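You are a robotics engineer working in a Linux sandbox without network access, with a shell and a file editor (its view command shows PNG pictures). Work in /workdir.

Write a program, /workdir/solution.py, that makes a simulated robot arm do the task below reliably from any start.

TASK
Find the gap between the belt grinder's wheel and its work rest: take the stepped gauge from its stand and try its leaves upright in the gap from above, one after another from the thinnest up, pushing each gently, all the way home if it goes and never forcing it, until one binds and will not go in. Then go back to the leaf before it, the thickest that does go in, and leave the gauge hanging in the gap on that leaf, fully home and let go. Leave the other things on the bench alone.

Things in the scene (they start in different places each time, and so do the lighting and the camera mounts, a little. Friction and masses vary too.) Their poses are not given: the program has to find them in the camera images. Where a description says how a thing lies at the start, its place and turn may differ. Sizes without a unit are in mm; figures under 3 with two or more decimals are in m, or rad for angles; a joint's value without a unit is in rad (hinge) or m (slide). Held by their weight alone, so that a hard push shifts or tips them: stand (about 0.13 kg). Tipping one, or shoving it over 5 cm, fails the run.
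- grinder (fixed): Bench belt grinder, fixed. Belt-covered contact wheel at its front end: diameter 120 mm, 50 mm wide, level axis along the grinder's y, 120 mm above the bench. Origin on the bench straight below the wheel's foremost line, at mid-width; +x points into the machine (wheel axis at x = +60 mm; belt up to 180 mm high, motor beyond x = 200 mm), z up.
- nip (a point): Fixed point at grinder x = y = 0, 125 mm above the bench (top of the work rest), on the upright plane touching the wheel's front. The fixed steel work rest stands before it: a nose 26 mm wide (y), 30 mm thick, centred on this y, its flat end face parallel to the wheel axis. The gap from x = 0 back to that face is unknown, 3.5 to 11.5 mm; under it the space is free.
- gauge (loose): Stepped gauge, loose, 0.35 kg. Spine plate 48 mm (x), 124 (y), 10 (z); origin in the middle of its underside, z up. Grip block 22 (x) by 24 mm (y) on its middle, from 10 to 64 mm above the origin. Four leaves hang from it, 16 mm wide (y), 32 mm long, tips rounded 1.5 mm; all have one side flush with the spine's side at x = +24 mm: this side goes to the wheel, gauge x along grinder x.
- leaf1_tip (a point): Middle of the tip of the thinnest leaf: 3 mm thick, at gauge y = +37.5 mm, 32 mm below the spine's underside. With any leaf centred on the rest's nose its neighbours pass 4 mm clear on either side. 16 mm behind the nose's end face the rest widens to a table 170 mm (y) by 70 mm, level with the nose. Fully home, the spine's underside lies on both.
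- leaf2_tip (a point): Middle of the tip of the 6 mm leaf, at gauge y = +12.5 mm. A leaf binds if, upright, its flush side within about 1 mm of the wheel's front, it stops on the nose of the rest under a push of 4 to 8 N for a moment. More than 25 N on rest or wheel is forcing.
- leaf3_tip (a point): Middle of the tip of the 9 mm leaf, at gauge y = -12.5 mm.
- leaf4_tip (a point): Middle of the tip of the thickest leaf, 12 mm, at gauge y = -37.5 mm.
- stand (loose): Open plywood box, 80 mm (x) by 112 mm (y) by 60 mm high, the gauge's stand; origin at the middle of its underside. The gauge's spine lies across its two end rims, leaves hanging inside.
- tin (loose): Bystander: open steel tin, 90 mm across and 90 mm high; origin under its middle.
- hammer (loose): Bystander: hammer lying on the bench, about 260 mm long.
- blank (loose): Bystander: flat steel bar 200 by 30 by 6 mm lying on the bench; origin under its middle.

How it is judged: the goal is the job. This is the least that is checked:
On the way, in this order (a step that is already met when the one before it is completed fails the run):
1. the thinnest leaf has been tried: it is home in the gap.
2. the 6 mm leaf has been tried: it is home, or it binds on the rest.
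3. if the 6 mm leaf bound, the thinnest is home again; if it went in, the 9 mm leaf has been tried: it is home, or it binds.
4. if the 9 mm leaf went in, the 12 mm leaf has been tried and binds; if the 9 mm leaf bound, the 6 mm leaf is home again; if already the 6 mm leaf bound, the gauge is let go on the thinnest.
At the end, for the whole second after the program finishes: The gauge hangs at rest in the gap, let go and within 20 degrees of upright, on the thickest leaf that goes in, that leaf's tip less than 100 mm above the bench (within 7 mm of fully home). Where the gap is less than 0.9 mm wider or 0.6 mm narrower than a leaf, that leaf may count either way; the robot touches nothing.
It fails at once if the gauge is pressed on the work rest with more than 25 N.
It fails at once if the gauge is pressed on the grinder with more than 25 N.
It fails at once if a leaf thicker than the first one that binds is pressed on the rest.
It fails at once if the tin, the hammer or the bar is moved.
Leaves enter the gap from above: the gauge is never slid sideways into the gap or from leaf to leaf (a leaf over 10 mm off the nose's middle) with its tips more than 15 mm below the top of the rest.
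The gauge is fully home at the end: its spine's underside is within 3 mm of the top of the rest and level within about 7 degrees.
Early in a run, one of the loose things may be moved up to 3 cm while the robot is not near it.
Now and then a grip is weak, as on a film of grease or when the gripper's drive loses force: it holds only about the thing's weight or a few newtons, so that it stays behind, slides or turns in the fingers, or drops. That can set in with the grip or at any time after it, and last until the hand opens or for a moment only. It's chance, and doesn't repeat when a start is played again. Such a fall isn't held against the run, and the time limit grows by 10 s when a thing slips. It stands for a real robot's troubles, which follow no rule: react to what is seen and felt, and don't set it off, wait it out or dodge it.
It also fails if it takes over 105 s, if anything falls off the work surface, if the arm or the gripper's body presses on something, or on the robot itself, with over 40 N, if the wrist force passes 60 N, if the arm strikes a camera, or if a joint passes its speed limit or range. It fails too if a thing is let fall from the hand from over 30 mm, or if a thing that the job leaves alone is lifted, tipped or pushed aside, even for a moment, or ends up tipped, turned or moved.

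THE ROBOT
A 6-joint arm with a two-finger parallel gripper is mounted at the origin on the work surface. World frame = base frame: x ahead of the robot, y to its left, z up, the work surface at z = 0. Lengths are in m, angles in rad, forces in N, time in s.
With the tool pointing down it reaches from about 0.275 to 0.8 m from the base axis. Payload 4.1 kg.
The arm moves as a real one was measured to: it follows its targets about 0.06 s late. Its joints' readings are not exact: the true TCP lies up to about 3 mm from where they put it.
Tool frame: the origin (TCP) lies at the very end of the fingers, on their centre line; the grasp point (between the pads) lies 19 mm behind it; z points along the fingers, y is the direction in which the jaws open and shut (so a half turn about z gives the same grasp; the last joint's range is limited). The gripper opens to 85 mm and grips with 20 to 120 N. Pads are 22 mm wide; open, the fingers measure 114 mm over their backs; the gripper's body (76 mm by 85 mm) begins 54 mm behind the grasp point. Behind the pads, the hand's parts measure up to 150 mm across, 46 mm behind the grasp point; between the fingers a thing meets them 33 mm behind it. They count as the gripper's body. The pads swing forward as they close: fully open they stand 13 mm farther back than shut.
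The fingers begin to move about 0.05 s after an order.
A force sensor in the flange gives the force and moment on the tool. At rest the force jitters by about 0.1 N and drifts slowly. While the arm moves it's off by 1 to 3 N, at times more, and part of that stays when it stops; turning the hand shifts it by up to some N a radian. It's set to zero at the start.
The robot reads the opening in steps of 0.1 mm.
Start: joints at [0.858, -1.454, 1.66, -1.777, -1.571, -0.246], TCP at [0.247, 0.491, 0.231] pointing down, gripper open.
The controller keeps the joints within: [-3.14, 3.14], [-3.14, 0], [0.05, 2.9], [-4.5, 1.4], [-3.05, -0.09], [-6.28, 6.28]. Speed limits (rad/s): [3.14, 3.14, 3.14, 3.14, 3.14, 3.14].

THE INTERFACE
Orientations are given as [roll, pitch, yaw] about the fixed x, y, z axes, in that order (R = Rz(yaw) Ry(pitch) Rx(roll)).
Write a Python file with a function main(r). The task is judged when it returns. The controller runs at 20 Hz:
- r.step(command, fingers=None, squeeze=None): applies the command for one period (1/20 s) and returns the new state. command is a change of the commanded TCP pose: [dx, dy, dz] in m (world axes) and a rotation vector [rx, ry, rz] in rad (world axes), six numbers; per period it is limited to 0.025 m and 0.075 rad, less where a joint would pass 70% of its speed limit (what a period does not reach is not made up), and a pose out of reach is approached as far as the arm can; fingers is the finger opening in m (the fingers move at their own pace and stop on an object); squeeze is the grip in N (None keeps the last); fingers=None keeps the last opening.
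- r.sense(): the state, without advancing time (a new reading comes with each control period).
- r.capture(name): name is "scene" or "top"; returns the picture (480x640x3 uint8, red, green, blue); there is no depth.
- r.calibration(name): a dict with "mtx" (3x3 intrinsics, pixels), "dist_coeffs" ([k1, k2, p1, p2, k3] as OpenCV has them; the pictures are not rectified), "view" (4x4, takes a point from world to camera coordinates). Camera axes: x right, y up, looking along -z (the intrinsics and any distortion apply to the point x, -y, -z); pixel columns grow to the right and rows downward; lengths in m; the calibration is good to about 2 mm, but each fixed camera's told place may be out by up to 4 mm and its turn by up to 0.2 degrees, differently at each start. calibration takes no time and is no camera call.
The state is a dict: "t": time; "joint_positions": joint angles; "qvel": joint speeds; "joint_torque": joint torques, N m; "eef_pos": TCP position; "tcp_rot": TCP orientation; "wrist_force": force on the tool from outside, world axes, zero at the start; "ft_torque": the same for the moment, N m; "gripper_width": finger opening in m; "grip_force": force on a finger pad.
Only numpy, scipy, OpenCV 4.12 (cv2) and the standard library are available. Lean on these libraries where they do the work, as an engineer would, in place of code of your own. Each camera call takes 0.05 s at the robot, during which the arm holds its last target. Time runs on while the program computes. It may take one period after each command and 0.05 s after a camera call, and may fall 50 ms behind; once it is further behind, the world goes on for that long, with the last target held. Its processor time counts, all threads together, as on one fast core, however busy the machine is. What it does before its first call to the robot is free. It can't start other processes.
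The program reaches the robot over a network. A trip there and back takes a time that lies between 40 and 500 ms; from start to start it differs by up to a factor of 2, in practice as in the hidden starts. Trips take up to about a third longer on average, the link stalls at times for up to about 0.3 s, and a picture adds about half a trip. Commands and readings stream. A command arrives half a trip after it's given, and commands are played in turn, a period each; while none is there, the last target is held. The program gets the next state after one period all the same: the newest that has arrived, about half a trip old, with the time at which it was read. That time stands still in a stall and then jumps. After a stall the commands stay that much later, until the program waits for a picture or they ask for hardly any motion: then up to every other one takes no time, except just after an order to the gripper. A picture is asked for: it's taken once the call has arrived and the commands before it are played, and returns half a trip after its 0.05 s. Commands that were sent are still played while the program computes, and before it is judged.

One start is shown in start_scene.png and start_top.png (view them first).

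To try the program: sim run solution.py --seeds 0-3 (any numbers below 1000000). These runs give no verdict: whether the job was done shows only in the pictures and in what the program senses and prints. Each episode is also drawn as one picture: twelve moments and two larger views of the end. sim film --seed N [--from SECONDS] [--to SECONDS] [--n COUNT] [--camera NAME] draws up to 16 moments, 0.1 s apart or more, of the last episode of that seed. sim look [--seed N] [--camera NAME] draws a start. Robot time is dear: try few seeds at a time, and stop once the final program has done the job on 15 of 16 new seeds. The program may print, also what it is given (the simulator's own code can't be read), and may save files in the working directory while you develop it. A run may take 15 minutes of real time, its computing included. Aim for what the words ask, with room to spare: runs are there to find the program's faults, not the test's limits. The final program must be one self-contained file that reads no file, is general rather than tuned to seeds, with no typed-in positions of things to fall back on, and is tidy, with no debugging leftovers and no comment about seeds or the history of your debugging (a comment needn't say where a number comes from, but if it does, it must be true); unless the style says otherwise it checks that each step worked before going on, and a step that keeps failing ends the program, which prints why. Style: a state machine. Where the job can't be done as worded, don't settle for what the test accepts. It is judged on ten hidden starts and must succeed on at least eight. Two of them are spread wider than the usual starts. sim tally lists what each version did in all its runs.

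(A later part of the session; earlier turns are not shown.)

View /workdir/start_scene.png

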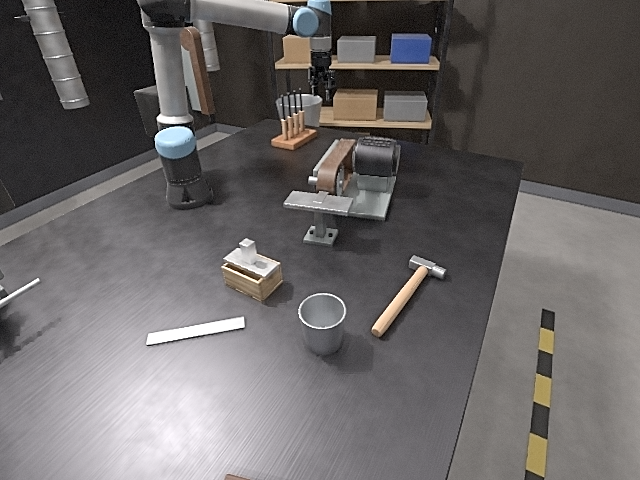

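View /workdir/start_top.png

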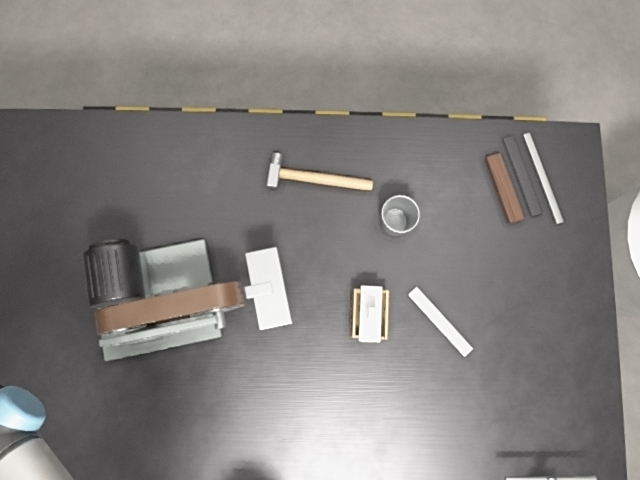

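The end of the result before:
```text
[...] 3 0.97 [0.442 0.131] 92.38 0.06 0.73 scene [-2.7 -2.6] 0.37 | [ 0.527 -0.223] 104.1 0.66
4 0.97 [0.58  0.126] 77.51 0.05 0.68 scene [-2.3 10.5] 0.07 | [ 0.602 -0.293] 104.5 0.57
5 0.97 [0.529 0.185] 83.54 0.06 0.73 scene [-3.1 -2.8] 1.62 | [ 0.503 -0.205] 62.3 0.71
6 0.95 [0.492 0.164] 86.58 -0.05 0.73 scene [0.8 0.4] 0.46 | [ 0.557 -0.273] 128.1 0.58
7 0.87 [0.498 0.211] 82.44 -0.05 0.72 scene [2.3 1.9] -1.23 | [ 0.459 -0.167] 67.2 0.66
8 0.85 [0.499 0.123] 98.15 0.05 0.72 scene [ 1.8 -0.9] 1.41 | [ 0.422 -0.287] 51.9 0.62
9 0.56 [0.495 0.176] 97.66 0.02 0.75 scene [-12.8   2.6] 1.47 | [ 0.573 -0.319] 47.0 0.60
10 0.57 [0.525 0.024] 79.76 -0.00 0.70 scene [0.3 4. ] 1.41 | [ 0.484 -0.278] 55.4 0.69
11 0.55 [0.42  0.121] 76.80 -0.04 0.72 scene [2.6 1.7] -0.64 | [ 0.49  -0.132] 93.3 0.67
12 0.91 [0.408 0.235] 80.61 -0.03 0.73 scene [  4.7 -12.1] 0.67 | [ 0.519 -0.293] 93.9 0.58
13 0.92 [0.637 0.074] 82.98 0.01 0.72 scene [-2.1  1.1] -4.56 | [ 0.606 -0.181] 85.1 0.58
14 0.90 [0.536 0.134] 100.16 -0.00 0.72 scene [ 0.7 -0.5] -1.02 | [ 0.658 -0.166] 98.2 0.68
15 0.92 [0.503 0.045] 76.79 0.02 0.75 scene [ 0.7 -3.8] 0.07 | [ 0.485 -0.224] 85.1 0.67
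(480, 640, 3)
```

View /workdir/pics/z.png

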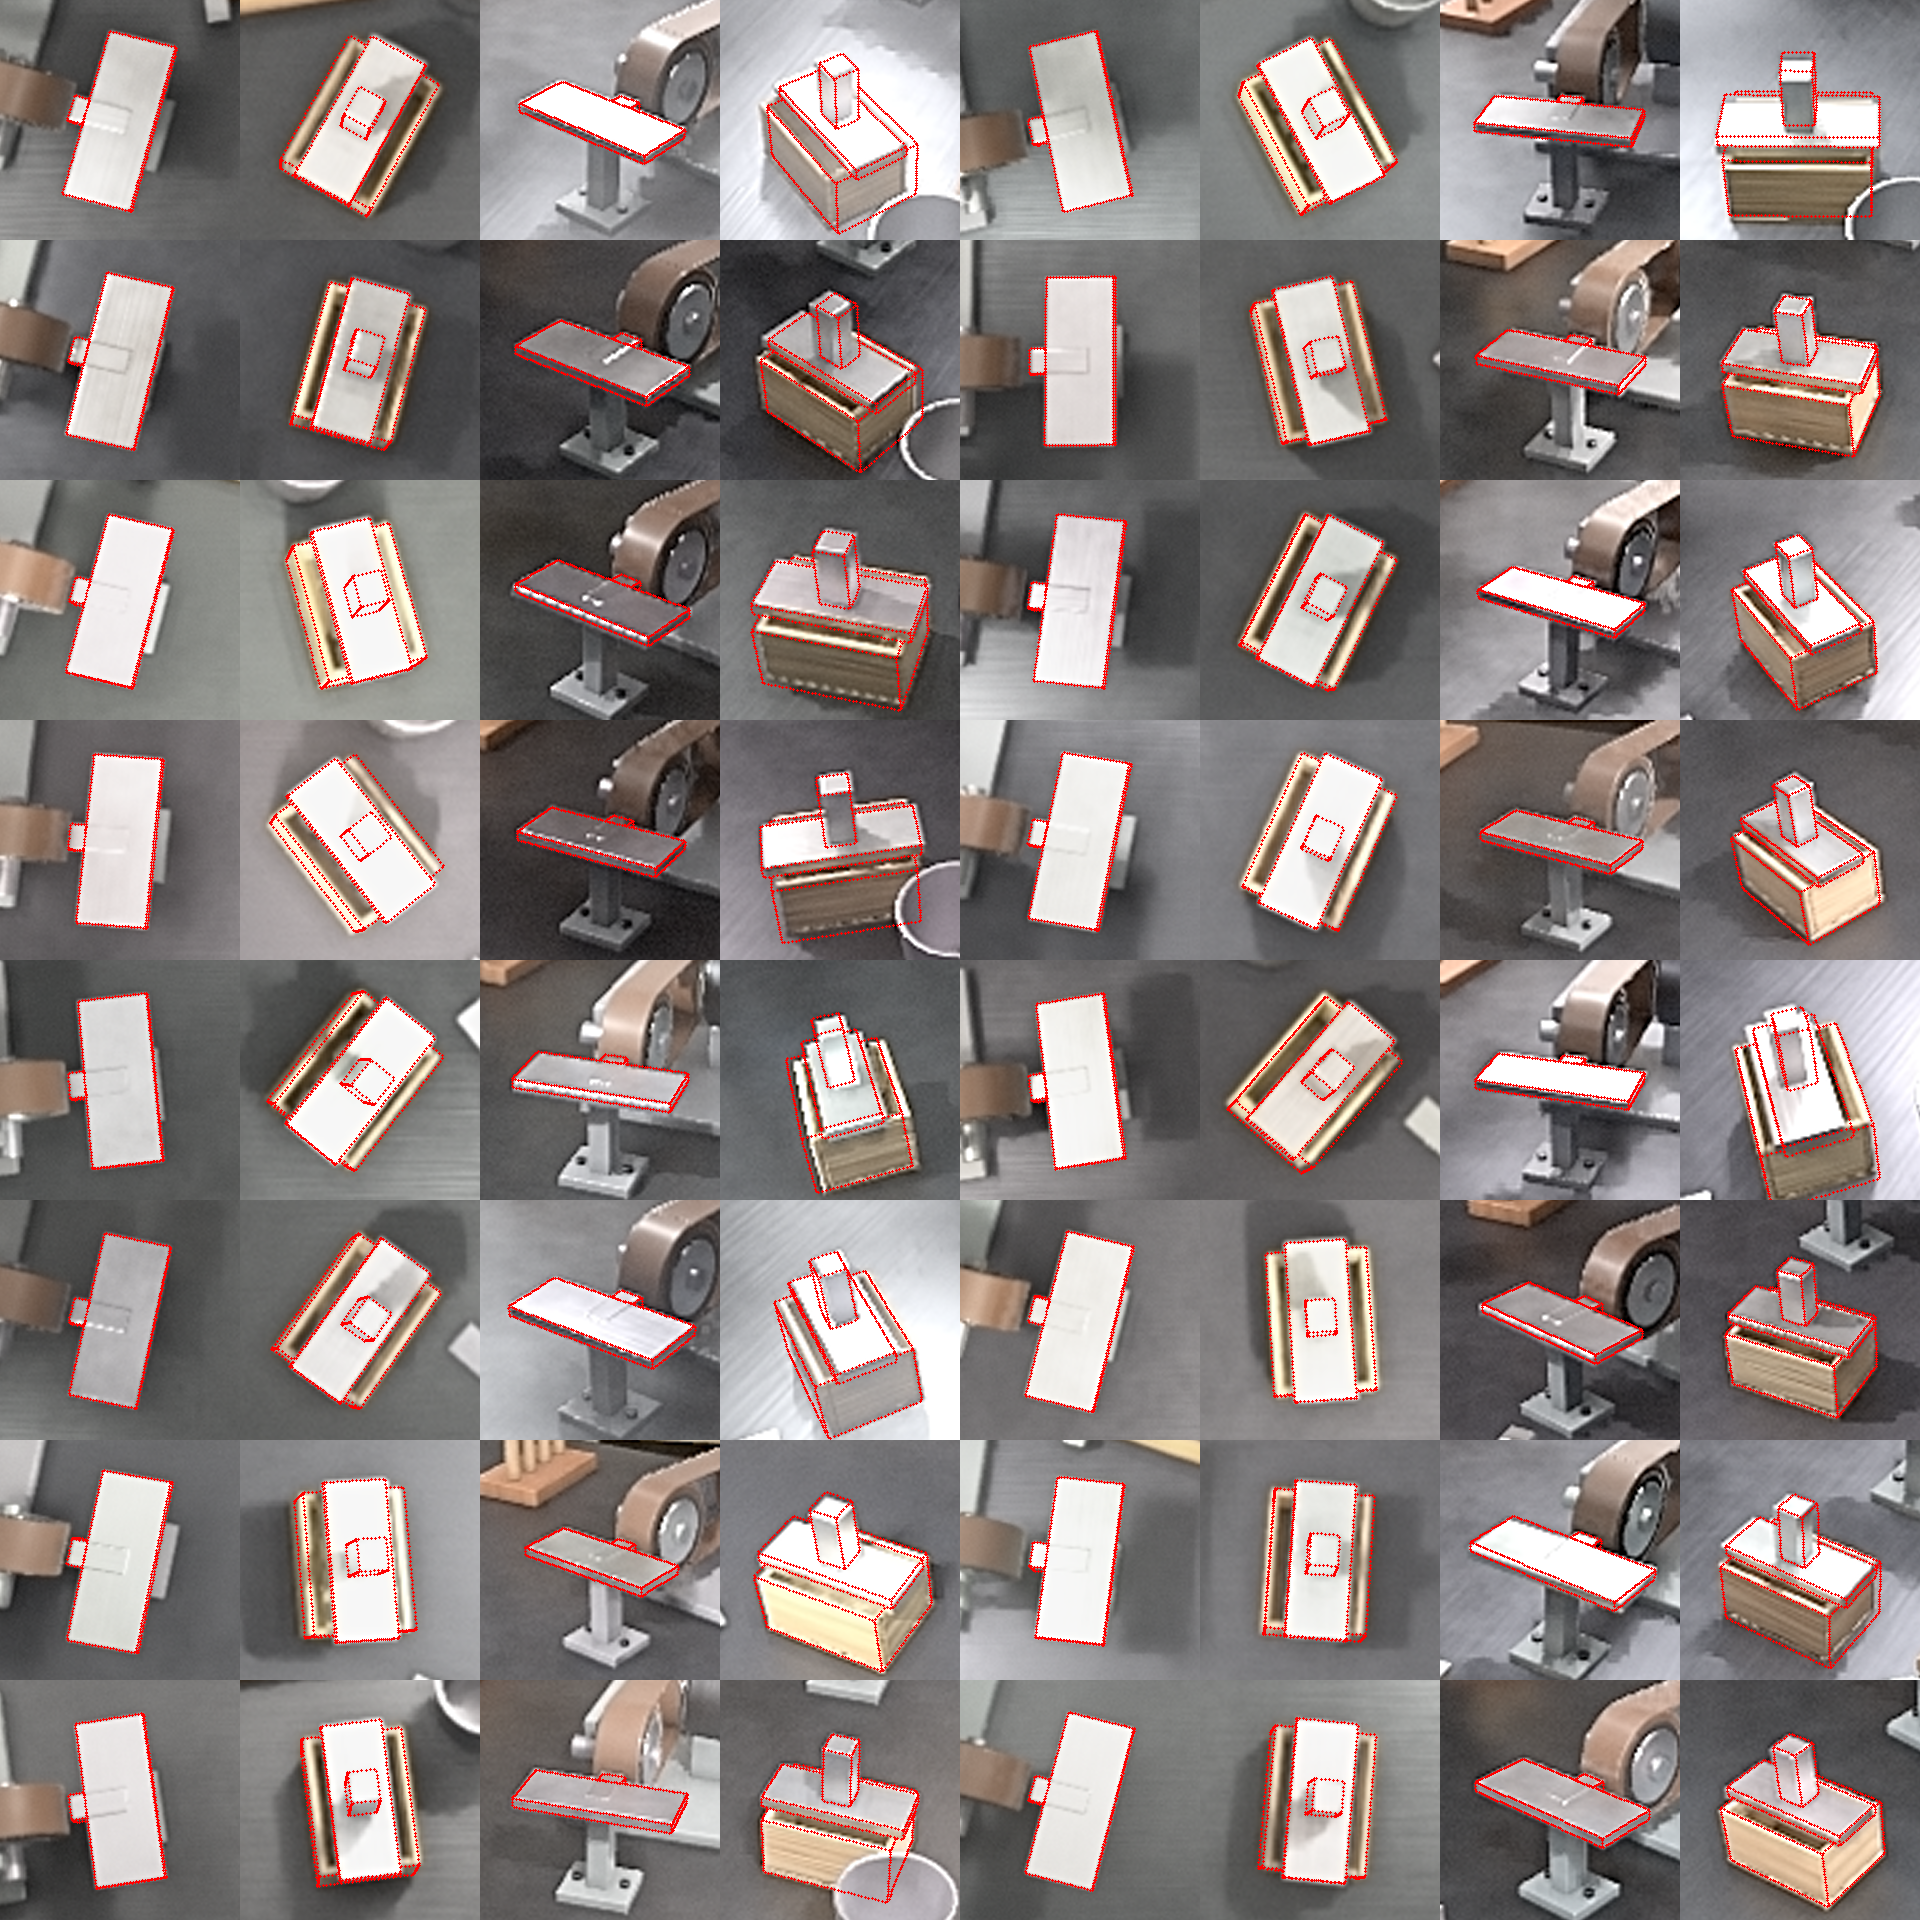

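```bash
cd /workdir; cat > dev/exp_tail.py <<'E'

import pickle
LOG=[];IM=[]
class Arm:
    def __init__(s,r):
        s.r=r; s.s=r.sense(); s.T=s.meas(); s.tag=''
    def meas(s): return pose(s.s['eef_pos'],*s.s['tcp_rot'][::-1])
    def step(s,T=None,**k):
        T=s.T if T is None else T
        d=np.r_[T[:3,3]-s.T[:3,3],Rotation.from_matrix(T[:3,:3]@s.T[:3,:3].T).as_rotvec()]
        s.s=s.r.step(d,**k); s.T=T.copy(); LOG.append((s.tag,s.T,s.s))
    def wait(s,n):
        for _ in range(n): s.step()
    def move(s,T,v=.3,**k):
        A=s.T.copy(); d=T[:3,3]-A[:3,3]; w=Rotation.from_matrix(T[:3,:3]@A[:3,:3].T).as_rotvec()
        L=np.linalg.norm(d); n=int(20*max(1.6*L/v,np.sqrt(5*L/1.0),1.6*np.linalg.norm(w)/1.2))+1
        for i in range(1,n+1):
            u=.5-.5*np.cos(np.pi*i/n); B=A.copy(); B[:3,3]+=u*d; B[:3,:3]=Rotation.from_rotvec(u*w).as_matrix()@A[:3,:3]; s.step(B,**k); k={}
    def probe(s,tag,d,L,v,thr):
        s.tag=tag; s.wait(10); f0=s.s['wrist_force']
        for i in range(int(L/v*20)):
            s.step(pose(d*v/20)@s.T)
            if np.linalg.norm(s.s['wrist_force']-f0)>thr: break
        s.wait(16); print(tag,s.s['t'],s.s['wrist_force']-f0); s.tag=''
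    def pic(s,tag):
        s.wait(4)
        for n in ('top','scene'): IM.append((tag,n,s.r.capture(n),s.r.calibration(n),s.T.copy()))
def main(r):
  try:
    a=Arm(r); v=View(r.capture('top'),r.calibration('top')); R=find_rest(v)
    DOWN=pose(roll=np.pi)
    def at(x,y,z): return R@pose(np.array([x,y,z])*MM)@DOWN
    def here(): return apply(np.linalg.inv(R),a.T[:3,3])/MM
    ex,ey=R[:3,0],R[:3,1]
    a.move(at(-51,108,110),fingers=0.0,squeeze=100); a.move(at(-51,108,-8))
    a.probe('endp',-ey,.03,.004,5); p1=here(); a.move(at(-51,108,10)); a.move(at(-51,p1[1]-170-26,10)); a.move(at(-51,p1[1]-170-26,-8))
    a.probe('endm',ey,.03,.004,5); p2=here(); print(p1,p2); y0=(p1[1]+p2[1])/2
    a.move(at(-51,-108,10)); a.move(at(-51,0,10)); a.move(at(-51,0,5)); a.probe('top',-Z,.01,.002,4); print(here())
    a.move(at(-51,0,80))
    v=View(r.capture('top'),r.calibration('top')); G=pose(ey*y0*MM)@find_gauge_on_stand(v)
    H=pose(20*MM*Z)@DOWN
    a.move(pose(.07*Z)@G@H,fingers=.05); a.pic('over'); a.move(G@H); a.tag='close'; a.wait(6); a.step(fingers=0,squeeze=100); a.wait(24); print(a.s)
    a.tag='lift'; a.move(pose(.13*Z)@G@H); a.wait(10); a.pic('lift'); a.tag='carry'
    def leaf(x,z): return at(x-24,y0-37.5,z+52)
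    a.move(leaf(-3,25)); a.move(leaf(-3,5)); a.pic('nose')
    a.probe('wheel',ex,.025,.003,3); x=here()[0]+24; print(x)
    a.tag='back'; a.move(leaf(x-2.5,5),v=.002)
    a.probe('in',-Z,.042,.004,4); print(here()); a.pic('home')
    a.tag='open';a.step(fingers=.05); a.wait(15); a.move(pose(.08*Z)@a.T); a.pic('end')
  finally: pickle.dump((LOG,IM,R),open('data/exp.pkl','wb'))
E
cat dev/vision.py dev/exp_tail.py > dev/exp.py; sim run dev/exp.py --seeds 3; python3 -c "import matplotlib; print(matplotlib.__version__)"
```

```text
seed 3: ran (52.75 s, 0.42 s of it while the program computed)
  peaks (forces smoothed over 0.04 s; joint_speed as a share of its limit): {'wrist_N': 19.79, 'joint_speed': 0.35}
  printed:
    endp 7.5333 [-16.47566765  -1.29005594  11.12068148]
    endm 12.0333 [12.63183562  1.26258647 -6.81196432]
    [-51.  97.  -8.] [-51.  -93.6  -8. ]
    top 17.8333 [-7.25124896  0.08121492 12.88426492]
    [-51.    0.   -1.4]
    {'t': 23.8333, 'joint_positions': array([-0.638412, -1.268052,  1.848876, -2.152236, -1.570848, -2.455308]), 'qvel': array([ 4.17250127e-05, -6.25482061e-04, -1.48683896e-05,  5.19723084e-04,
           -6.07371094e-04,  5.43385978e-04]), 'joint_torque': array([-2.08686036e-01, -3.17126055e+01, -1.85627534e+01, -2.35116050e+00,
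            1.07298405e-01, -9.22721996e-03]), 'eef_pos': array([ 0.52520819, -0.222898  ,  0.08023793]), 'tcp_rot': array([3.14124250e+00, 5.09031874e-04, 1.81689589e+00]), 'wrist_force': array([-0.11105871,  0.54582505,  2.62248065]), 'ft_torque': array([ 0.00268231,  0.17095884, -0.00214631]), 'grip_force': 98.20510983467102, 'gripper_width': 0.022984}
    wheel 35.3667 [-0.31388363 -6.12344406  1.61966397]
    12.000000000000531
    in 48.1667 [-3.72632971 -0.52143986 17.29910991]
    [-14.5 -35.8  19.2]
seed 3 drawn, picture: /workdir/pics/film_17_3.png
1 run
Traceback (most recent call last):
  File "<string>", line 1, in <module>
    import matplotlib; print(matplotlib.__version__)
    ^^^^^^^^^^^^^^^^^
ModuleNotFoundError: No module named 'matplotlib'
```

View /workdir/pics/film_17_3.png

```bash
cd /workdir; cat > dev/an.py <<'E'
import sys,pickle; sys.path.insert(0,'dev')
from tv import *
np.set_printoptions(precision=2,suppress=True,linewidth=200,floatmode='fixed')
LOG,IM,R=pickle.load(open('data/exp.pkl','rb')); Ri=np.linalg.inv(R)
def show(tag,sl):
    print(tag)
    for t,T,s in [l for l in LOG if l[0]==tag][sl]:
        print('%.2f'%s['t'],apply(Ri,T[:3,3])/MM,apply(Ri,s['eef_pos'])/MM,Ri[:3,:3]@s['wrist_force'],(Ri[:3,:3]@s['ft_torque']*1000).astype(int),'%.1f %.0f'%(s['gripper_width']/MM,s['grip_force']))
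show('endp',slice(0,-26,6));show('endp',slice(-26,None,2));show('top',slice(-28,None,2));show('close',slice(4,None,2));show('lift',slice(0,None,3));show('carry',slice(0,None,6));show('wheel',slice(0,-30,8));show('wheel',slice(-30,None,2));show('back',slice(0,None,3));show('in',slice(0,-26,8));show('in',slice(-26,None,2));show('open',slice(0,20,2))
t=[]
for tag,n,im,cal,T in IM:
    v=View(im,cal); G=T@np.linalg.inv(pose(20*MM*Z,roll=np.pi))
    t.append(tile(v,G,[box((0,1),(0,1),(0,1))],60,S=480))
sheet(t,'z.png',4)
E
python3 dev/an.py
```

View /workdir/pics/z.png

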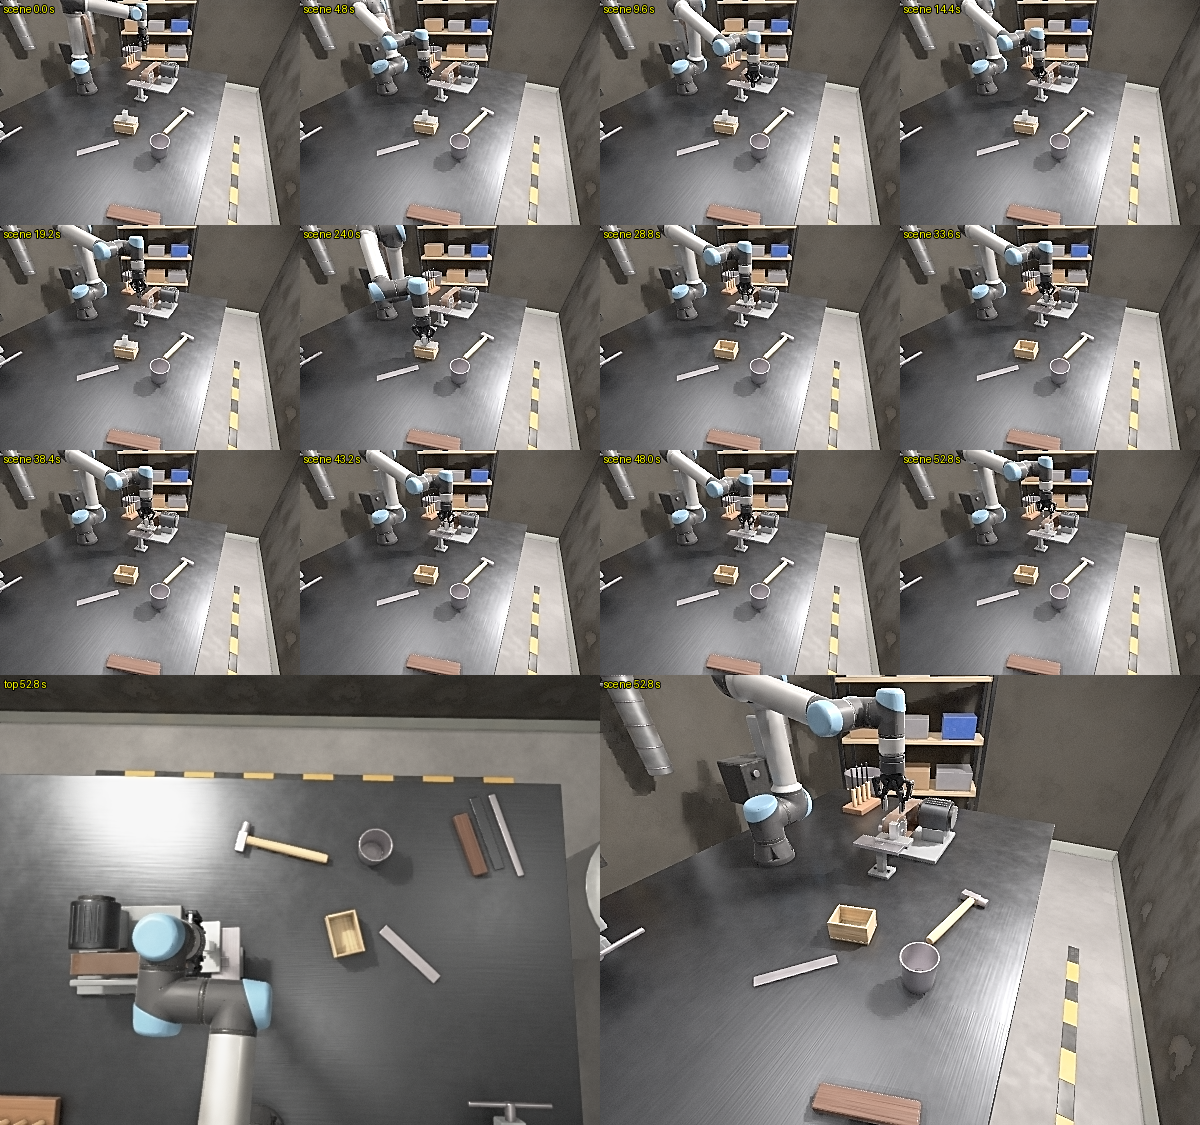

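```text
endp
3.53 [-51.00 108.00  -8.00] [-50.98 108.10   8.90] [ 1.04  1.42 -1.08] [14  8  0] 0.0 0
3.83 [-51.00 108.00  -8.00] [-51.01 108.03  -8.06] [ 0.69  0.80 -0.37] [ 21 -12  -3] 0.0 0
4.13 [-51.00 107.40  -8.00] [-51.01 107.99  -7.99] [ 0.66  0.91 -0.36] [ 14 -16 -12] 0.0 0
4.43 [-51.00 106.20  -8.00] [-51.01 107.17  -7.98] [ 0.19  1.54 -0.14] [33  8 10] 0.0 0
4.73 [-51.00 105.00  -8.00] [-51.00 105.99  -8.01] [ 0.54  1.50 -0.30] [29 -3 26] 0.0 0
5.03 [-51.00 103.80  -8.00] [-51.02 104.76  -7.98] [ 0.48  1.16 -0.90] [15  0  6] 0.0 0
5.33 [-51.00 102.60  -8.00] [-51.00 103.58  -8.00] [ 0.65  0.73 -0.67] [19 -8 34] 0.0 0
5.63 [-51.00 101.40  -8.00] [-50.99 102.39  -8.00] [ 0.08  0.56 -0.74] [-3  8 21] 0.0 0
5.93 [-51.00 100.20  -8.00] [-51.00 101.18  -8.00] [ 0.57  0.55 -0.72] [20  6 15] 0.0 0
6.23 [-51.00  99.00  -8.00] [-51.02  99.97  -7.99] [ 0.37  1.25 -0.28] [ 16 -12   7] 0.0 0
endp
6.28 [-51.00  98.80  -8.00] [-51.00  99.79  -8.00] [ 0.46  0.67 -0.31] [ 2  3 15] 0.0 0
6.38 [-51.00  98.40  -8.00] [-51.00  99.39  -8.01] [ 0.49  0.66 -0.42] [ 4 -1 23] 0.0 0
6.48 [-51.00  98.00  -8.00] [-51.01  98.98  -8.00] [ 0.44  1.04 -0.05] [ 4  0 17] 0.0 0
6.58 [-51.00  97.60  -8.00] [-51.00  98.58  -8.00] [ 0.71  1.38 -0.08] [111 -10  19] -0.0 0
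6.68 [-51.00  97.20  -8.00] [-51.00  98.36  -8.08] [0.75 5.17 2.05] [1047   15  -10] -0.0 2
6.78 [-51.00  97.00  -8.00] [-51.01  98.15  -8.13] [0.26 8.90 4.91] [2093   24    6] -0.0 5
6.88 [-51.00  97.00  -8.00] [-51.02  97.97  -8.19] [ 0.22 13.71  7.87] [3248   65   -2] -0.0 7
6.98 [-51.00  97.00  -8.00] [-51.00  97.84  -8.24] [ 0.44 17.60 11.00] [4248   36    1] -0.0 10
7.08 [-51.00  97.00  -8.00] [-51.00  97.83  -8.23] [ 0.05 17.69 10.90] [4264   82   16] -0.0 10
7.18 [-51.00  97.00  -8.00] [-51.00  97.84  -8.22] [ 0.18 17.51 10.71] [4238   84    6] -0.0 10
7.28 [-51.00  97.00  -8.00] [-51.00  97.85  -8.24] [-0.19 17.55 10.95] [4230   92   10] -0.0 10
7.38 [-51.00  97.00  -8.00] [-51.00  97.83  -8.22] [ 0.09 17.70 10.82] [4224   95    7] -0.0 10
7.48 [-51.00  97.00  -8.00] [-51.00  97.84  -8.22] [-0.15 17.83 10.73] [4223  103  -16] -0.0 10
top
16.48 [-51.00   0.00  -0.30] [-51.01  -0.00   0.19] [-0.03  0.70 -0.15] [15 16 10] 0.0 0
16.58 [-51.00   0.00  -0.50] [-51.01  -0.01  -0.01] [ 0.18  1.18 -0.39] [26 -9 16] 0.0 0
16.68 [-51.00   0.00  -0.70] [-51.02  -0.00  -0.21] [-0.06  1.02 -0.45] [12 -8  5] 0.0 0
16.78 [-51.00   0.00  -0.90] [-51.00   0.00  -0.42] [ 0.07  1.10 -0.48] [21  0 12] 0.0 0
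16.88 [-51.00   0.00  -1.10] [-51.01  -0.01  -0.60] [ 0.11  1.34 -0.73] [15 26  4] 0.0 0
16.98 [-51.00   0.00  -1.30] [-51.01  -0.01  -0.81] [0.25 1.66 0.85] [103  -4  10] 0.0 1
17.08 [-51.00   0.00  -1.40] [-51.00  -0.04  -0.84] [0.79 4.11 5.79] [861 -66  13] 0.0 3
17.18 [-51.00   0.00  -1.40] [-51.01  -0.06  -0.88] [0.94 6.19 9.86] [1477 -123    2] 0.0 5
17.28 [-51.00   0.00  -1.40] [-51.00  -0.06  -0.93] [ 0.77  7.90 12.41] [1923 -153   -3] 0.0 6
17.38 [-51.00   0.00  -1.40] [-51.01  -0.08  -0.90] [ 0.79  7.78 12.15] [1844 -117    7] 0.0 6
17.48 [-51.00   0.00  -1.40] [-51.02  -0.09  -0.90] [ 0.72  7.73 12.26] [1849 -119   28] 0.0 6
17.58 [-51.00   0.00  -1.40] [-51.00  -0.07  -0.91] [ 0.85  7.70 12.05] [1837 -129    3] 0.0 6
17.68 [-51.00   0.00  -1.40] [-51.02  -0.08  -0.91] [ 0.98  7.65 12.36] [1835 -116    0] 0.0 6
17.78 [-51.00   0.00  -1.40] [-51.01  -0.07  -0.92] [ 0.95  7.61 12.16] [1835 -120   17] 0.0 6
close
22.53 [-356.85  -68.43  -45.00] [-356.72  -68.22  -45.14] [-0.28  0.66 -0.91] [18  2 10] 50.0 0
22.63 [-356.85  -68.43  -45.00] [-356.82  -68.39  -45.13] [ 0.08  0.97 -0.08] [ 15 -10   3] 50.0 0
22.73 [-356.85  -68.43  -45.00] [-356.85  -68.43  -45.03] [ 0.12  1.12 -0.25] [14 -1 14] 50.0 0
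22.83 [-356.85  -68.43  -45.00] [-356.86  -68.43  -45.02] [ 0.13  0.95 -0.44] [17 -1  2] 49.5 0
22.93 [-356.85  -68.43  -45.00] [-356.84  -68.43  -45.01] [ 0.03  0.87 -0.56] [6 1 9] 35.5 0
23.03 [-356.85  -68.43  -45.00] [-356.94  -68.53  -44.77] [0.05 0.83 0.78] [156  24   0] 23.0 98
23.13 [-356.85  -68.43  -45.00] [-356.96  -68.55  -44.76] [0.38 0.30 2.38] [170  -4  17] 23.0 98
23.23 [-356.85  -68.43  -45.00] [-356.96  -68.55  -44.78] [0.60 0.05 2.59] [162  -3  -3] 23.0 98
23.33 [-356.85  -68.43  -45.00] [-356.96  -68.56  -44.76] [0.39 0.14 2.62] [173 -11  -3] 23.0 98
23.43 [-356.85  -68.43  -45.00] [-356.95  -68.56  -44.76] [ 0.27 -0.01  2.42] [166  11   4] 23.0 98
23.53 [-356.85  -68.43  -45.00] [-356.95  -68.56  -44.77] [0.38 0.26 2.56] [161   0  -4] 23.0 98
23.63 [-356.85  -68.43  -45.00] [-356.95  -68.57  -44.76] [0.33 0.16 2.66] [165   6   0] 23.0 98
23.73 [-356.85  -68.43  -45.00] [-356.94  -68.56  -44.77] [0.55 0.05 2.86] [177  -8 -14] 23.0 98
23.83 [-356.85  -68.43  -45.00] [-356.96  -68.56  -44.76] [0.55 0.09 2.62] [170  -9  -2] 23.0 98
lift
23.88 [-356.85  -68.43  -43.89] [-356.95  -68.55  -44.76] [0.53 0.27 2.56] [174  -6  -2] 23.0 98
24.03 [-356.85  -68.43  -28.04] [-356.96  -68.55  -44.78] [0.43 0.23 2.48] [174   0  15] 23.0 98
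24.18 [-356.85  -68.43    2.21] [-356.57  -68.06  -40.42] [ 0.81  1.36 -4.86] [55 17 17] 23.0 98
24.33 [-356.85  -68.43   37.79] [-356.64  -68.14  -18.82] [ 1.50  0.78 -5.74] [31  6 18] 23.0 98
24.48 [-356.85  -68.43   68.04] [-356.76  -68.30   14.51] [ 0.43  2.34 -2.85] [37  8 -8] 23.0 98
24.63 [-356.85  -68.43   83.89] [-356.84  -68.45   49.42] [-0.02  1.00 -2.51] [25  2  2] 23.0 98
24.78 [-356.85  -68.43   85.00] [-356.89  -68.50   75.41] [ 0.39  0.99 -1.98] [15 27  4] 23.0 98
24.93 [-356.85  -68.43   85.00] [-356.90  -68.50   84.95] [ 0.41  0.95 -2.79] [12  0 14] 23.0 98
25.08 [-356.85  -68.43   85.00] [-356.79  -68.33   84.76] [ 0.92  1.18 -3.52] [24 13  9] 23.0 98
25.23 [-356.85  -68.43   85.00] [-356.77  -68.33   84.72] [ 1.13  1.05 -3.46] [14 -4  4] 23.0 98
25.38 [-356.85  -68.43   85.00] [-356.78  -68.34   84.73] [ 1.02  1.06 -3.54] [24 12  8] 23.0 98
carry
26.10 [-356.22  -68.37   84.98] [-356.77  -68.33   84.73] [ 1.01  1.01 -3.53] [ 4  0 11] 23.0 98
26.40 [-327.02  -65.48   84.28] [-353.92  -68.01   84.60] [-0.71  0.23 -3.47] [ 11 133   0] 23.0 98
26.70 [-261.62  -59.01   82.69] [-317.43  -64.43   83.72] [-0.27  1.08 -2.55] [ -4 113  19] 23.0 98
27.00 [-177.55  -50.69   80.65] [-247.23  -57.55   82.08] [-1.29 -0.37 -3.77] [ 2 42 13] 23.0 98
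27.30 [-97.33 -42.76  78.71] [-162.21  -49.14   80.07] [ 2.20  2.17 -4.40] [ 6 -5  1] 23.0 98
27.60 [-42.45 -37.33  77.37] [-85.15 -41.47  78.22] [-0.03 -0.81 -4.85] [ 26 -47  10] 23.0 98
27.90 [-27.00 -35.80  76.01] [-36.68 -36.62  77.02] [ 2.05  0.26 -4.42] [ 43 -90  15] 23.0 98
28.20 [-27.00 -35.80  57.00] [-26.93 -35.82  72.68] [-0.66  0.53 -3.00] [ 5 13  6] 23.0 98
wheel
29.12 [-27.00 -35.80  57.00] [-26.99 -35.65  56.77] [ 0.60  0.34 -3.45] [29  0 -3] 23.0 98
29.52 [-27.00 -35.80  57.00] [-27.00 -35.65  56.78] [ 0.59  0.44 -3.35] [1 6 7] 23.0 98
29.92 [-25.95 -35.80  57.00] [-26.67 -35.65  56.76] [ 0.39  0.11 -2.87] [ 0 18 18] 23.0 98
30.32 [-24.75 -35.80  57.00] [-25.49 -35.67  56.78] [-0.30  0.64 -3.01] [ 34  15 -15] 23.0 98
30.72 [-23.55 -35.80  57.00] [-24.29 -35.67  56.78] [ 0.34  0.91 -3.00] [ 4  8 12] 23.0 98
31.12 [-22.35 -35.80  57.00] [-23.09 -35.66  56.76] [-0.01  0.87 -3.11] [26  7  1] 23.0 98
31.52 [-21.15 -35.80  57.00] [-21.89 -35.65  56.77] [ 0.43  0.60 -3.31] [26 26 16] 23.0 98
31.92 [-19.95 -35.80  57.00] [-20.69 -35.66  56.76] [ 0.10  0.41 -3.61] [25 14  9] 23.0 98
32.32 [-18.75 -35.80  57.00] [-19.48 -35.66  56.77] [ 0.04  0.80 -3.58] [41  3 15] 23.0 98
32.72 [-17.55 -35.80  57.00] [-18.28 -35.65  56.76] [-0.03  1.11 -3.17] [9 5 9] 23.0 98
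33.12 [-16.35 -35.80  57.00] [-17.09 -35.65  56.76] [ 0.51  0.72 -2.55] [29  8  6] 23.0 98
33.52 [-15.15 -35.80  57.00] [-15.88 -35.65  56.76] [-0.08  0.66 -3.20] [14 21  6] 23.0 98
wheel
33.92 [-13.95 -35.80  57.00] [-14.67 -35.65  56.76] [ 0.32  0.63 -3.80] [29 21 -1] 23.0 98
34.02 [-13.65 -35.80  57.00] [-14.38 -35.65  56.76] [ 0.12  0.88 -3.53] [17 31  2] 23.0 98
34.12 [-13.35 -35.80  57.00] [-14.09 -35.65  56.78] [ 0.07  0.45 -3.28] [14 20  8] 23.0 98
34.22 [-13.05 -35.80  57.00] [-13.78 -35.65  56.76] [ 0.25  0.45 -3.40] [ 9 27  9] 23.0 98
34.32 [-12.75 -35.80  57.00] [-13.49 -35.65  56.76] [ 0.37  0.25 -3.60] [ 4 25 24] 23.0 98
34.42 [-12.45 -35.80  57.00] [-13.21 -35.67  56.78] [ 0.12  0.46 -3.47] [ 41 212  15] 23.0 98
34.52 [-12.15 -35.80  57.00] [-13.04 -35.67  56.78] [-1.33  0.69 -2.93] [ 98 605  17] 23.0 98
34.62 [-12.00 -35.80  57.00] [-12.88 -35.67  56.81] [-2.81  0.66 -3.00] [ 169 1035   72] 23.0 98
34.72 [-12.00 -35.80  57.00] [-12.73 -35.68  56.83] [-4.26  0.99 -2.26] [ 245 1460  104] 23.0 98
34.82 [-12.00 -35.80  57.00] [-12.61 -35.69  56.85] [-5.28  1.18 -1.88] [ 321 1808  111] 23.0 98
34.92 [-12.00 -35.80  57.00] [-12.61 -35.69  56.86] [-5.30  0.96 -1.70] [ 311 1796  130] 23.0 98
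35.02 [-12.00 -35.80  57.00] [-12.61 -35.69  56.84] [-5.24  1.23 -1.81] [ 318 1798  117] 23.0 98
35.12 [-12.00 -35.80  57.00] [-12.61 -35.69  56.86] [-5.40  0.98 -1.91] [ 291 1803  136] 23.0 98
35.22 [-12.00 -35.80  57.00] [-12.60 -35.69  56.86] [-5.13  1.05 -1.87] [ 321 1781  140] 23.0 98
35.32 [-12.00 -35.80  57.00] [-12.62 -35.70  56.87] [-5.19  1.22 -2.04] [ 314 1783  131] 23.0 98
back
35.42 [-12.00 -35.80  57.00] [-12.60 -35.69  56.86] [-5.39  1.43 -1.96] [ 324 1786  126] 23.0 98
35.57 [-12.06 -35.80  57.00] [-12.59 -35.69  56.87] [-5.27  0.97 -1.74] [ 321 1788  127] 23.0 98
35.72 [-12.18 -35.80  57.00] [-12.62 -35.70  56.85] [-5.18  1.04 -1.79] [ 330 1758  118] 23.0 98
35.87 [-12.35 -35.80  57.00] [-12.71 -35.70  56.85] [-5.10  0.91 -1.84] [ 267 1719  116] 23.0 98
36.02 [-12.57 -35.80  57.00] [-12.76 -35.70  56.85] [-4.43  1.06 -2.21] [ 221 1521  103] 23.0 98
36.17 [-12.83 -35.80  57.00] [-12.87 -35.70  56.82] [-3.40  1.09 -2.73] [ 165 1223   85] 23.0 98
36.32 [-13.11 -35.80  57.00] [-12.99 -35.68  56.81] [-2.41  0.75 -3.06] [ 97 879  57] 23.0 98
36.47 [-13.39 -35.80  57.00] [-13.14 -35.66  56.79] [-1.53  0.90 -3.18] [ 25 527  29] 23.0 98
36.62 [-13.67 -35.80  57.00] [-13.29 -35.69  56.79] [ 0.00  1.12 -3.34] [ 14 158  15] 23.0 98
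36.77 [-13.93 -35.80  57.00] [-13.49 -35.65  56.76] [ 0.41  0.53 -3.30] [37  8 15] 23.0 98
36.92 [-14.15 -35.80  57.00] [-13.76 -35.66  56.78] [ 0.28  1.06 -3.33] [21 11  8] 23.0 98
37.07 [-14.32 -35.80  57.00] [-14.01 -35.66  56.78] [ 0.12  0.87 -3.25] [24  3  9] 23.0 98
37.22 [-14.44 -35.80  57.00] [-14.21 -35.66  56.78] [ 0.46  0.38 -3.06] [-3 -3 12] 23.0 98
37.37 [-14.50 -35.80  57.00] [-14.37 -35.65  56.75] [ 0.28  0.38 -2.78] [21  6  8] 23.0 98
in
37.47 [-14.50 -35.80  57.00] [-14.43 -35.66  56.76] [ 0.29  0.10 -2.89] [5 7 2] 23.0 98
37.87 [-14.50 -35.80  57.00] [-14.49 -35.65  56.76] [ 0.49  0.24 -3.11] [22 -2  4] 23.0 98
38.27 [-14.50 -35.80  55.60] [-14.49 -35.65  56.37] [-0.27  0.59 -3.16] [19 26 16] 23.0 98
38.67 [-14.50 -35.80  54.00] [-14.50 -35.64  54.75] [ 0.04  0.58 -2.68] [16 13 -1] 23.0 98
39.07 [-14.50 -35.80  52.40] [-14.49 -35.66  53.14] [ 0.31  0.79 -2.46] [11 -5  6] 23.0 98
39.46 [-14.50 -35.80  50.80] [-14.49 -35.64  51.58] [ 0.58  0.51 -3.01] [ 3 11  5] 23.0 98
39.87 [-14.50 -35.80  49.20] [-14.50 -35.66  49.97] [ 0.36  1.10 -2.78] [11 13  8] 23.0 98
40.27 [-14.50 -35.80  47.60] [-14.49 -35.65  48.36] [ 0.36  0.96 -2.99] [42 25  0] 23.0 98
40.67 [-14.50 -35.80  46.00] [-14.48 -35.64  46.75] [-0.21  0.91 -3.07] [31 14 11] 23.0 98
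41.07 [-14.50 -35.80  44.40] [-14.50 -35.64  45.16] [ 0.33  1.19 -2.93] [23 19 21] 23.0 98
41.47 [-14.50 -35.80  42.80] [-14.50 -35.63  43.54] [ 0.06  0.46 -2.96] [11 -1  3] 23.0 98
41.87 [-14.50 -35.80  41.20] [-14.49 -35.64  41.96] [ 0.04  0.64 -2.59] [17  6 17] 23.0 98
42.27 [-14.50 -35.80  39.60] [-14.49 -35.65  40.37] [-0.23  0.98 -3.06] [22 37  2] 23.0 98
42.67 [-14.50 -35.80  38.00] [-14.49 -35.64  38.76] [ 0.58  0.74 -2.71] [ 2  4 13] 23.0 98
43.07 [-14.50 -35.80  36.40] [-14.50 -35.65  37.16] [ 0.05  1.15 -3.59] [24  3 11] 23.0 98
43.47 [-14.50 -35.80  34.80] [-14.49 -35.63  35.55] [ 0.15  1.03 -2.48] [25 -1  5] 23.0 98
43.87 [-14.50 -35.80  33.20] [-14.50 -35.64  33.96] [ 0.42  1.23 -3.01] [12  0 15] 23.0 98
44.27 [-14.50 -35.80  31.60] [-14.50 -35.64  32.36] [ 0.45  0.70 -3.03] [17  6  2] 23.0 98
44.67 [-14.50 -35.80  30.00] [-14.50 -35.64  30.76] [ 0.48  0.89 -3.40] [18  0  8] 23.0 98
45.07 [-14.50 -35.80  28.40] [-14.50 -35.64  29.16] [ 0.12  1.17 -3.06] [34  2 13] 23.0 98
45.47 [-14.50 -35.80  26.80] [-14.49 -35.63  27.57] [ 0.53  0.95 -3.04] [33  2 19] 23.0 98
45.87 [-14.50 -35.80  25.20] [-14.50 -35.63  25.95] [ 0.32  0.53 -2.88] [ 1 -3 -1] 23.0 98
46.27 [-14.50 -35.80  23.60] [-14.50 -35.65  24.36] [ 0.00  1.03 -3.09] [14 21  2] 23.0 98
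46.67 [-14.50 -35.80  22.00] [-14.50 -35.63  22.77] [ 0.01  0.65 -3.16] [ 16  14 -14] 23.0 98
in
46.92 [-14.50 -35.80  21.00] [-14.50 -35.64  21.77] [ 0.13  0.42 -3.02] [27 12 -2] 23.0 98
47.02 [-14.50 -35.80  20.60] [-14.50 -35.62  21.36] [ 0.29  0.72 -2.94] [  0 -13  17] 23.0 98
47.12 [-14.50 -35.80  20.20] [-14.49 -35.63  20.95] [ 0.15  0.50 -3.25] [25  7  6] 23.0 98
47.22 [-14.50 -35.80  19.80] [-14.50 -35.62  20.55] [ 0.29  0.61 -3.09] [17 12  8] 23.0 98
47.32 [-14.50 -35.80  19.40] [-14.49 -35.66  20.20] [0.39 1.62 0.18] [319  25 -15] 23.0 98
47.42 [-14.50 -35.80  19.20] [-14.52 -35.83  20.14] [0.39 2.43 5.97] [750  76 -24] 23.0 99
47.52 [-14.50 -35.80  19.20] [-14.53 -36.00  20.08] [ 0.38  3.58 11.38] [1226  125    2] 23.0 100
47.62 [-14.50 -35.80  19.20] [-14.56 -36.14  20.04] [ 0.09  4.40 14.98] [1577  128   -5] 23.0 100
47.72 [-14.50 -35.80  19.20] [-14.55 -36.15  20.06] [ 0.40  4.07 14.63] [1530  138  -13] 23.0 100
47.82 [-14.50 -35.80  19.20] [-14.56 -36.15  20.05] [ 0.36  4.22 14.44] [1521  148  -20] 23.0 100
47.91 [-14.50 -35.80  19.20] [-14.55 -36.14  20.05] [ 0.10  4.04 14.40] [1514  152  -11] 23.0 100
48.02 [-14.50 -35.80  19.20] [-14.55 -36.13  20.04] [-0.03  4.05 14.39] [1508  140  -16] 23.0 100
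48.12 [-14.50 -35.80  19.20] [-14.57 -36.15  20.06] [ 0.12  4.04 14.25] [1509  128  -11] 23.0 100
open
49.08 [-14.50 -35.80  19.20] [-14.55 -36.13  20.03] [ 0.24  4.12 14.14] [1503  150    7] 23.0 100
49.18 [-14.50 -35.80  19.20] [-14.55 -36.13  20.04] [ 0.36  4.13 14.62] [1495  124   -9] 23.0 100
49.28 [-14.50 -35.80  19.20] [-14.56 -36.13  20.04] [-0.61  1.14  5.55] [527 261  22] 23.5 51
49.38 [-14.50 -35.80  19.20] [-14.50 -35.80  19.31] [0.17 0.44 0.64] [-6 -8  8] 37.4 0
49.48 [-14.50 -35.80  19.20] [-14.50 -35.80  19.22] [0.31 0.53 0.52] [  0 -10  -4] 49.8 0
49.58 [-14.50 -35.80  19.20] [-14.52 -35.78  19.20] [0.04 0.55 0.22] [15  3  0] 50.0 0
49.68 [-14.50 -35.80  19.20] [-14.51 -35.79  19.19] [0.08 0.59 0.29] [ 2 -3 12] 50.0 0
49.78 [-14.50 -35.80  19.20] [-14.50 -35.79  19.19] [-0.13  0.66  0.26] [ 8 16  1] 50.0 0
49.88 [-14.50 -35.80  20.36] [-14.50 -35.80  19.22] [0.04 0.50 0.36] [ 8 -3 11] 50.0 0
49.98 [-14.50 -35.80  29.26] [-14.50 -35.79  19.20] [0.07 0.65 0.12] [ 7 -2 15] 50.0 0
```

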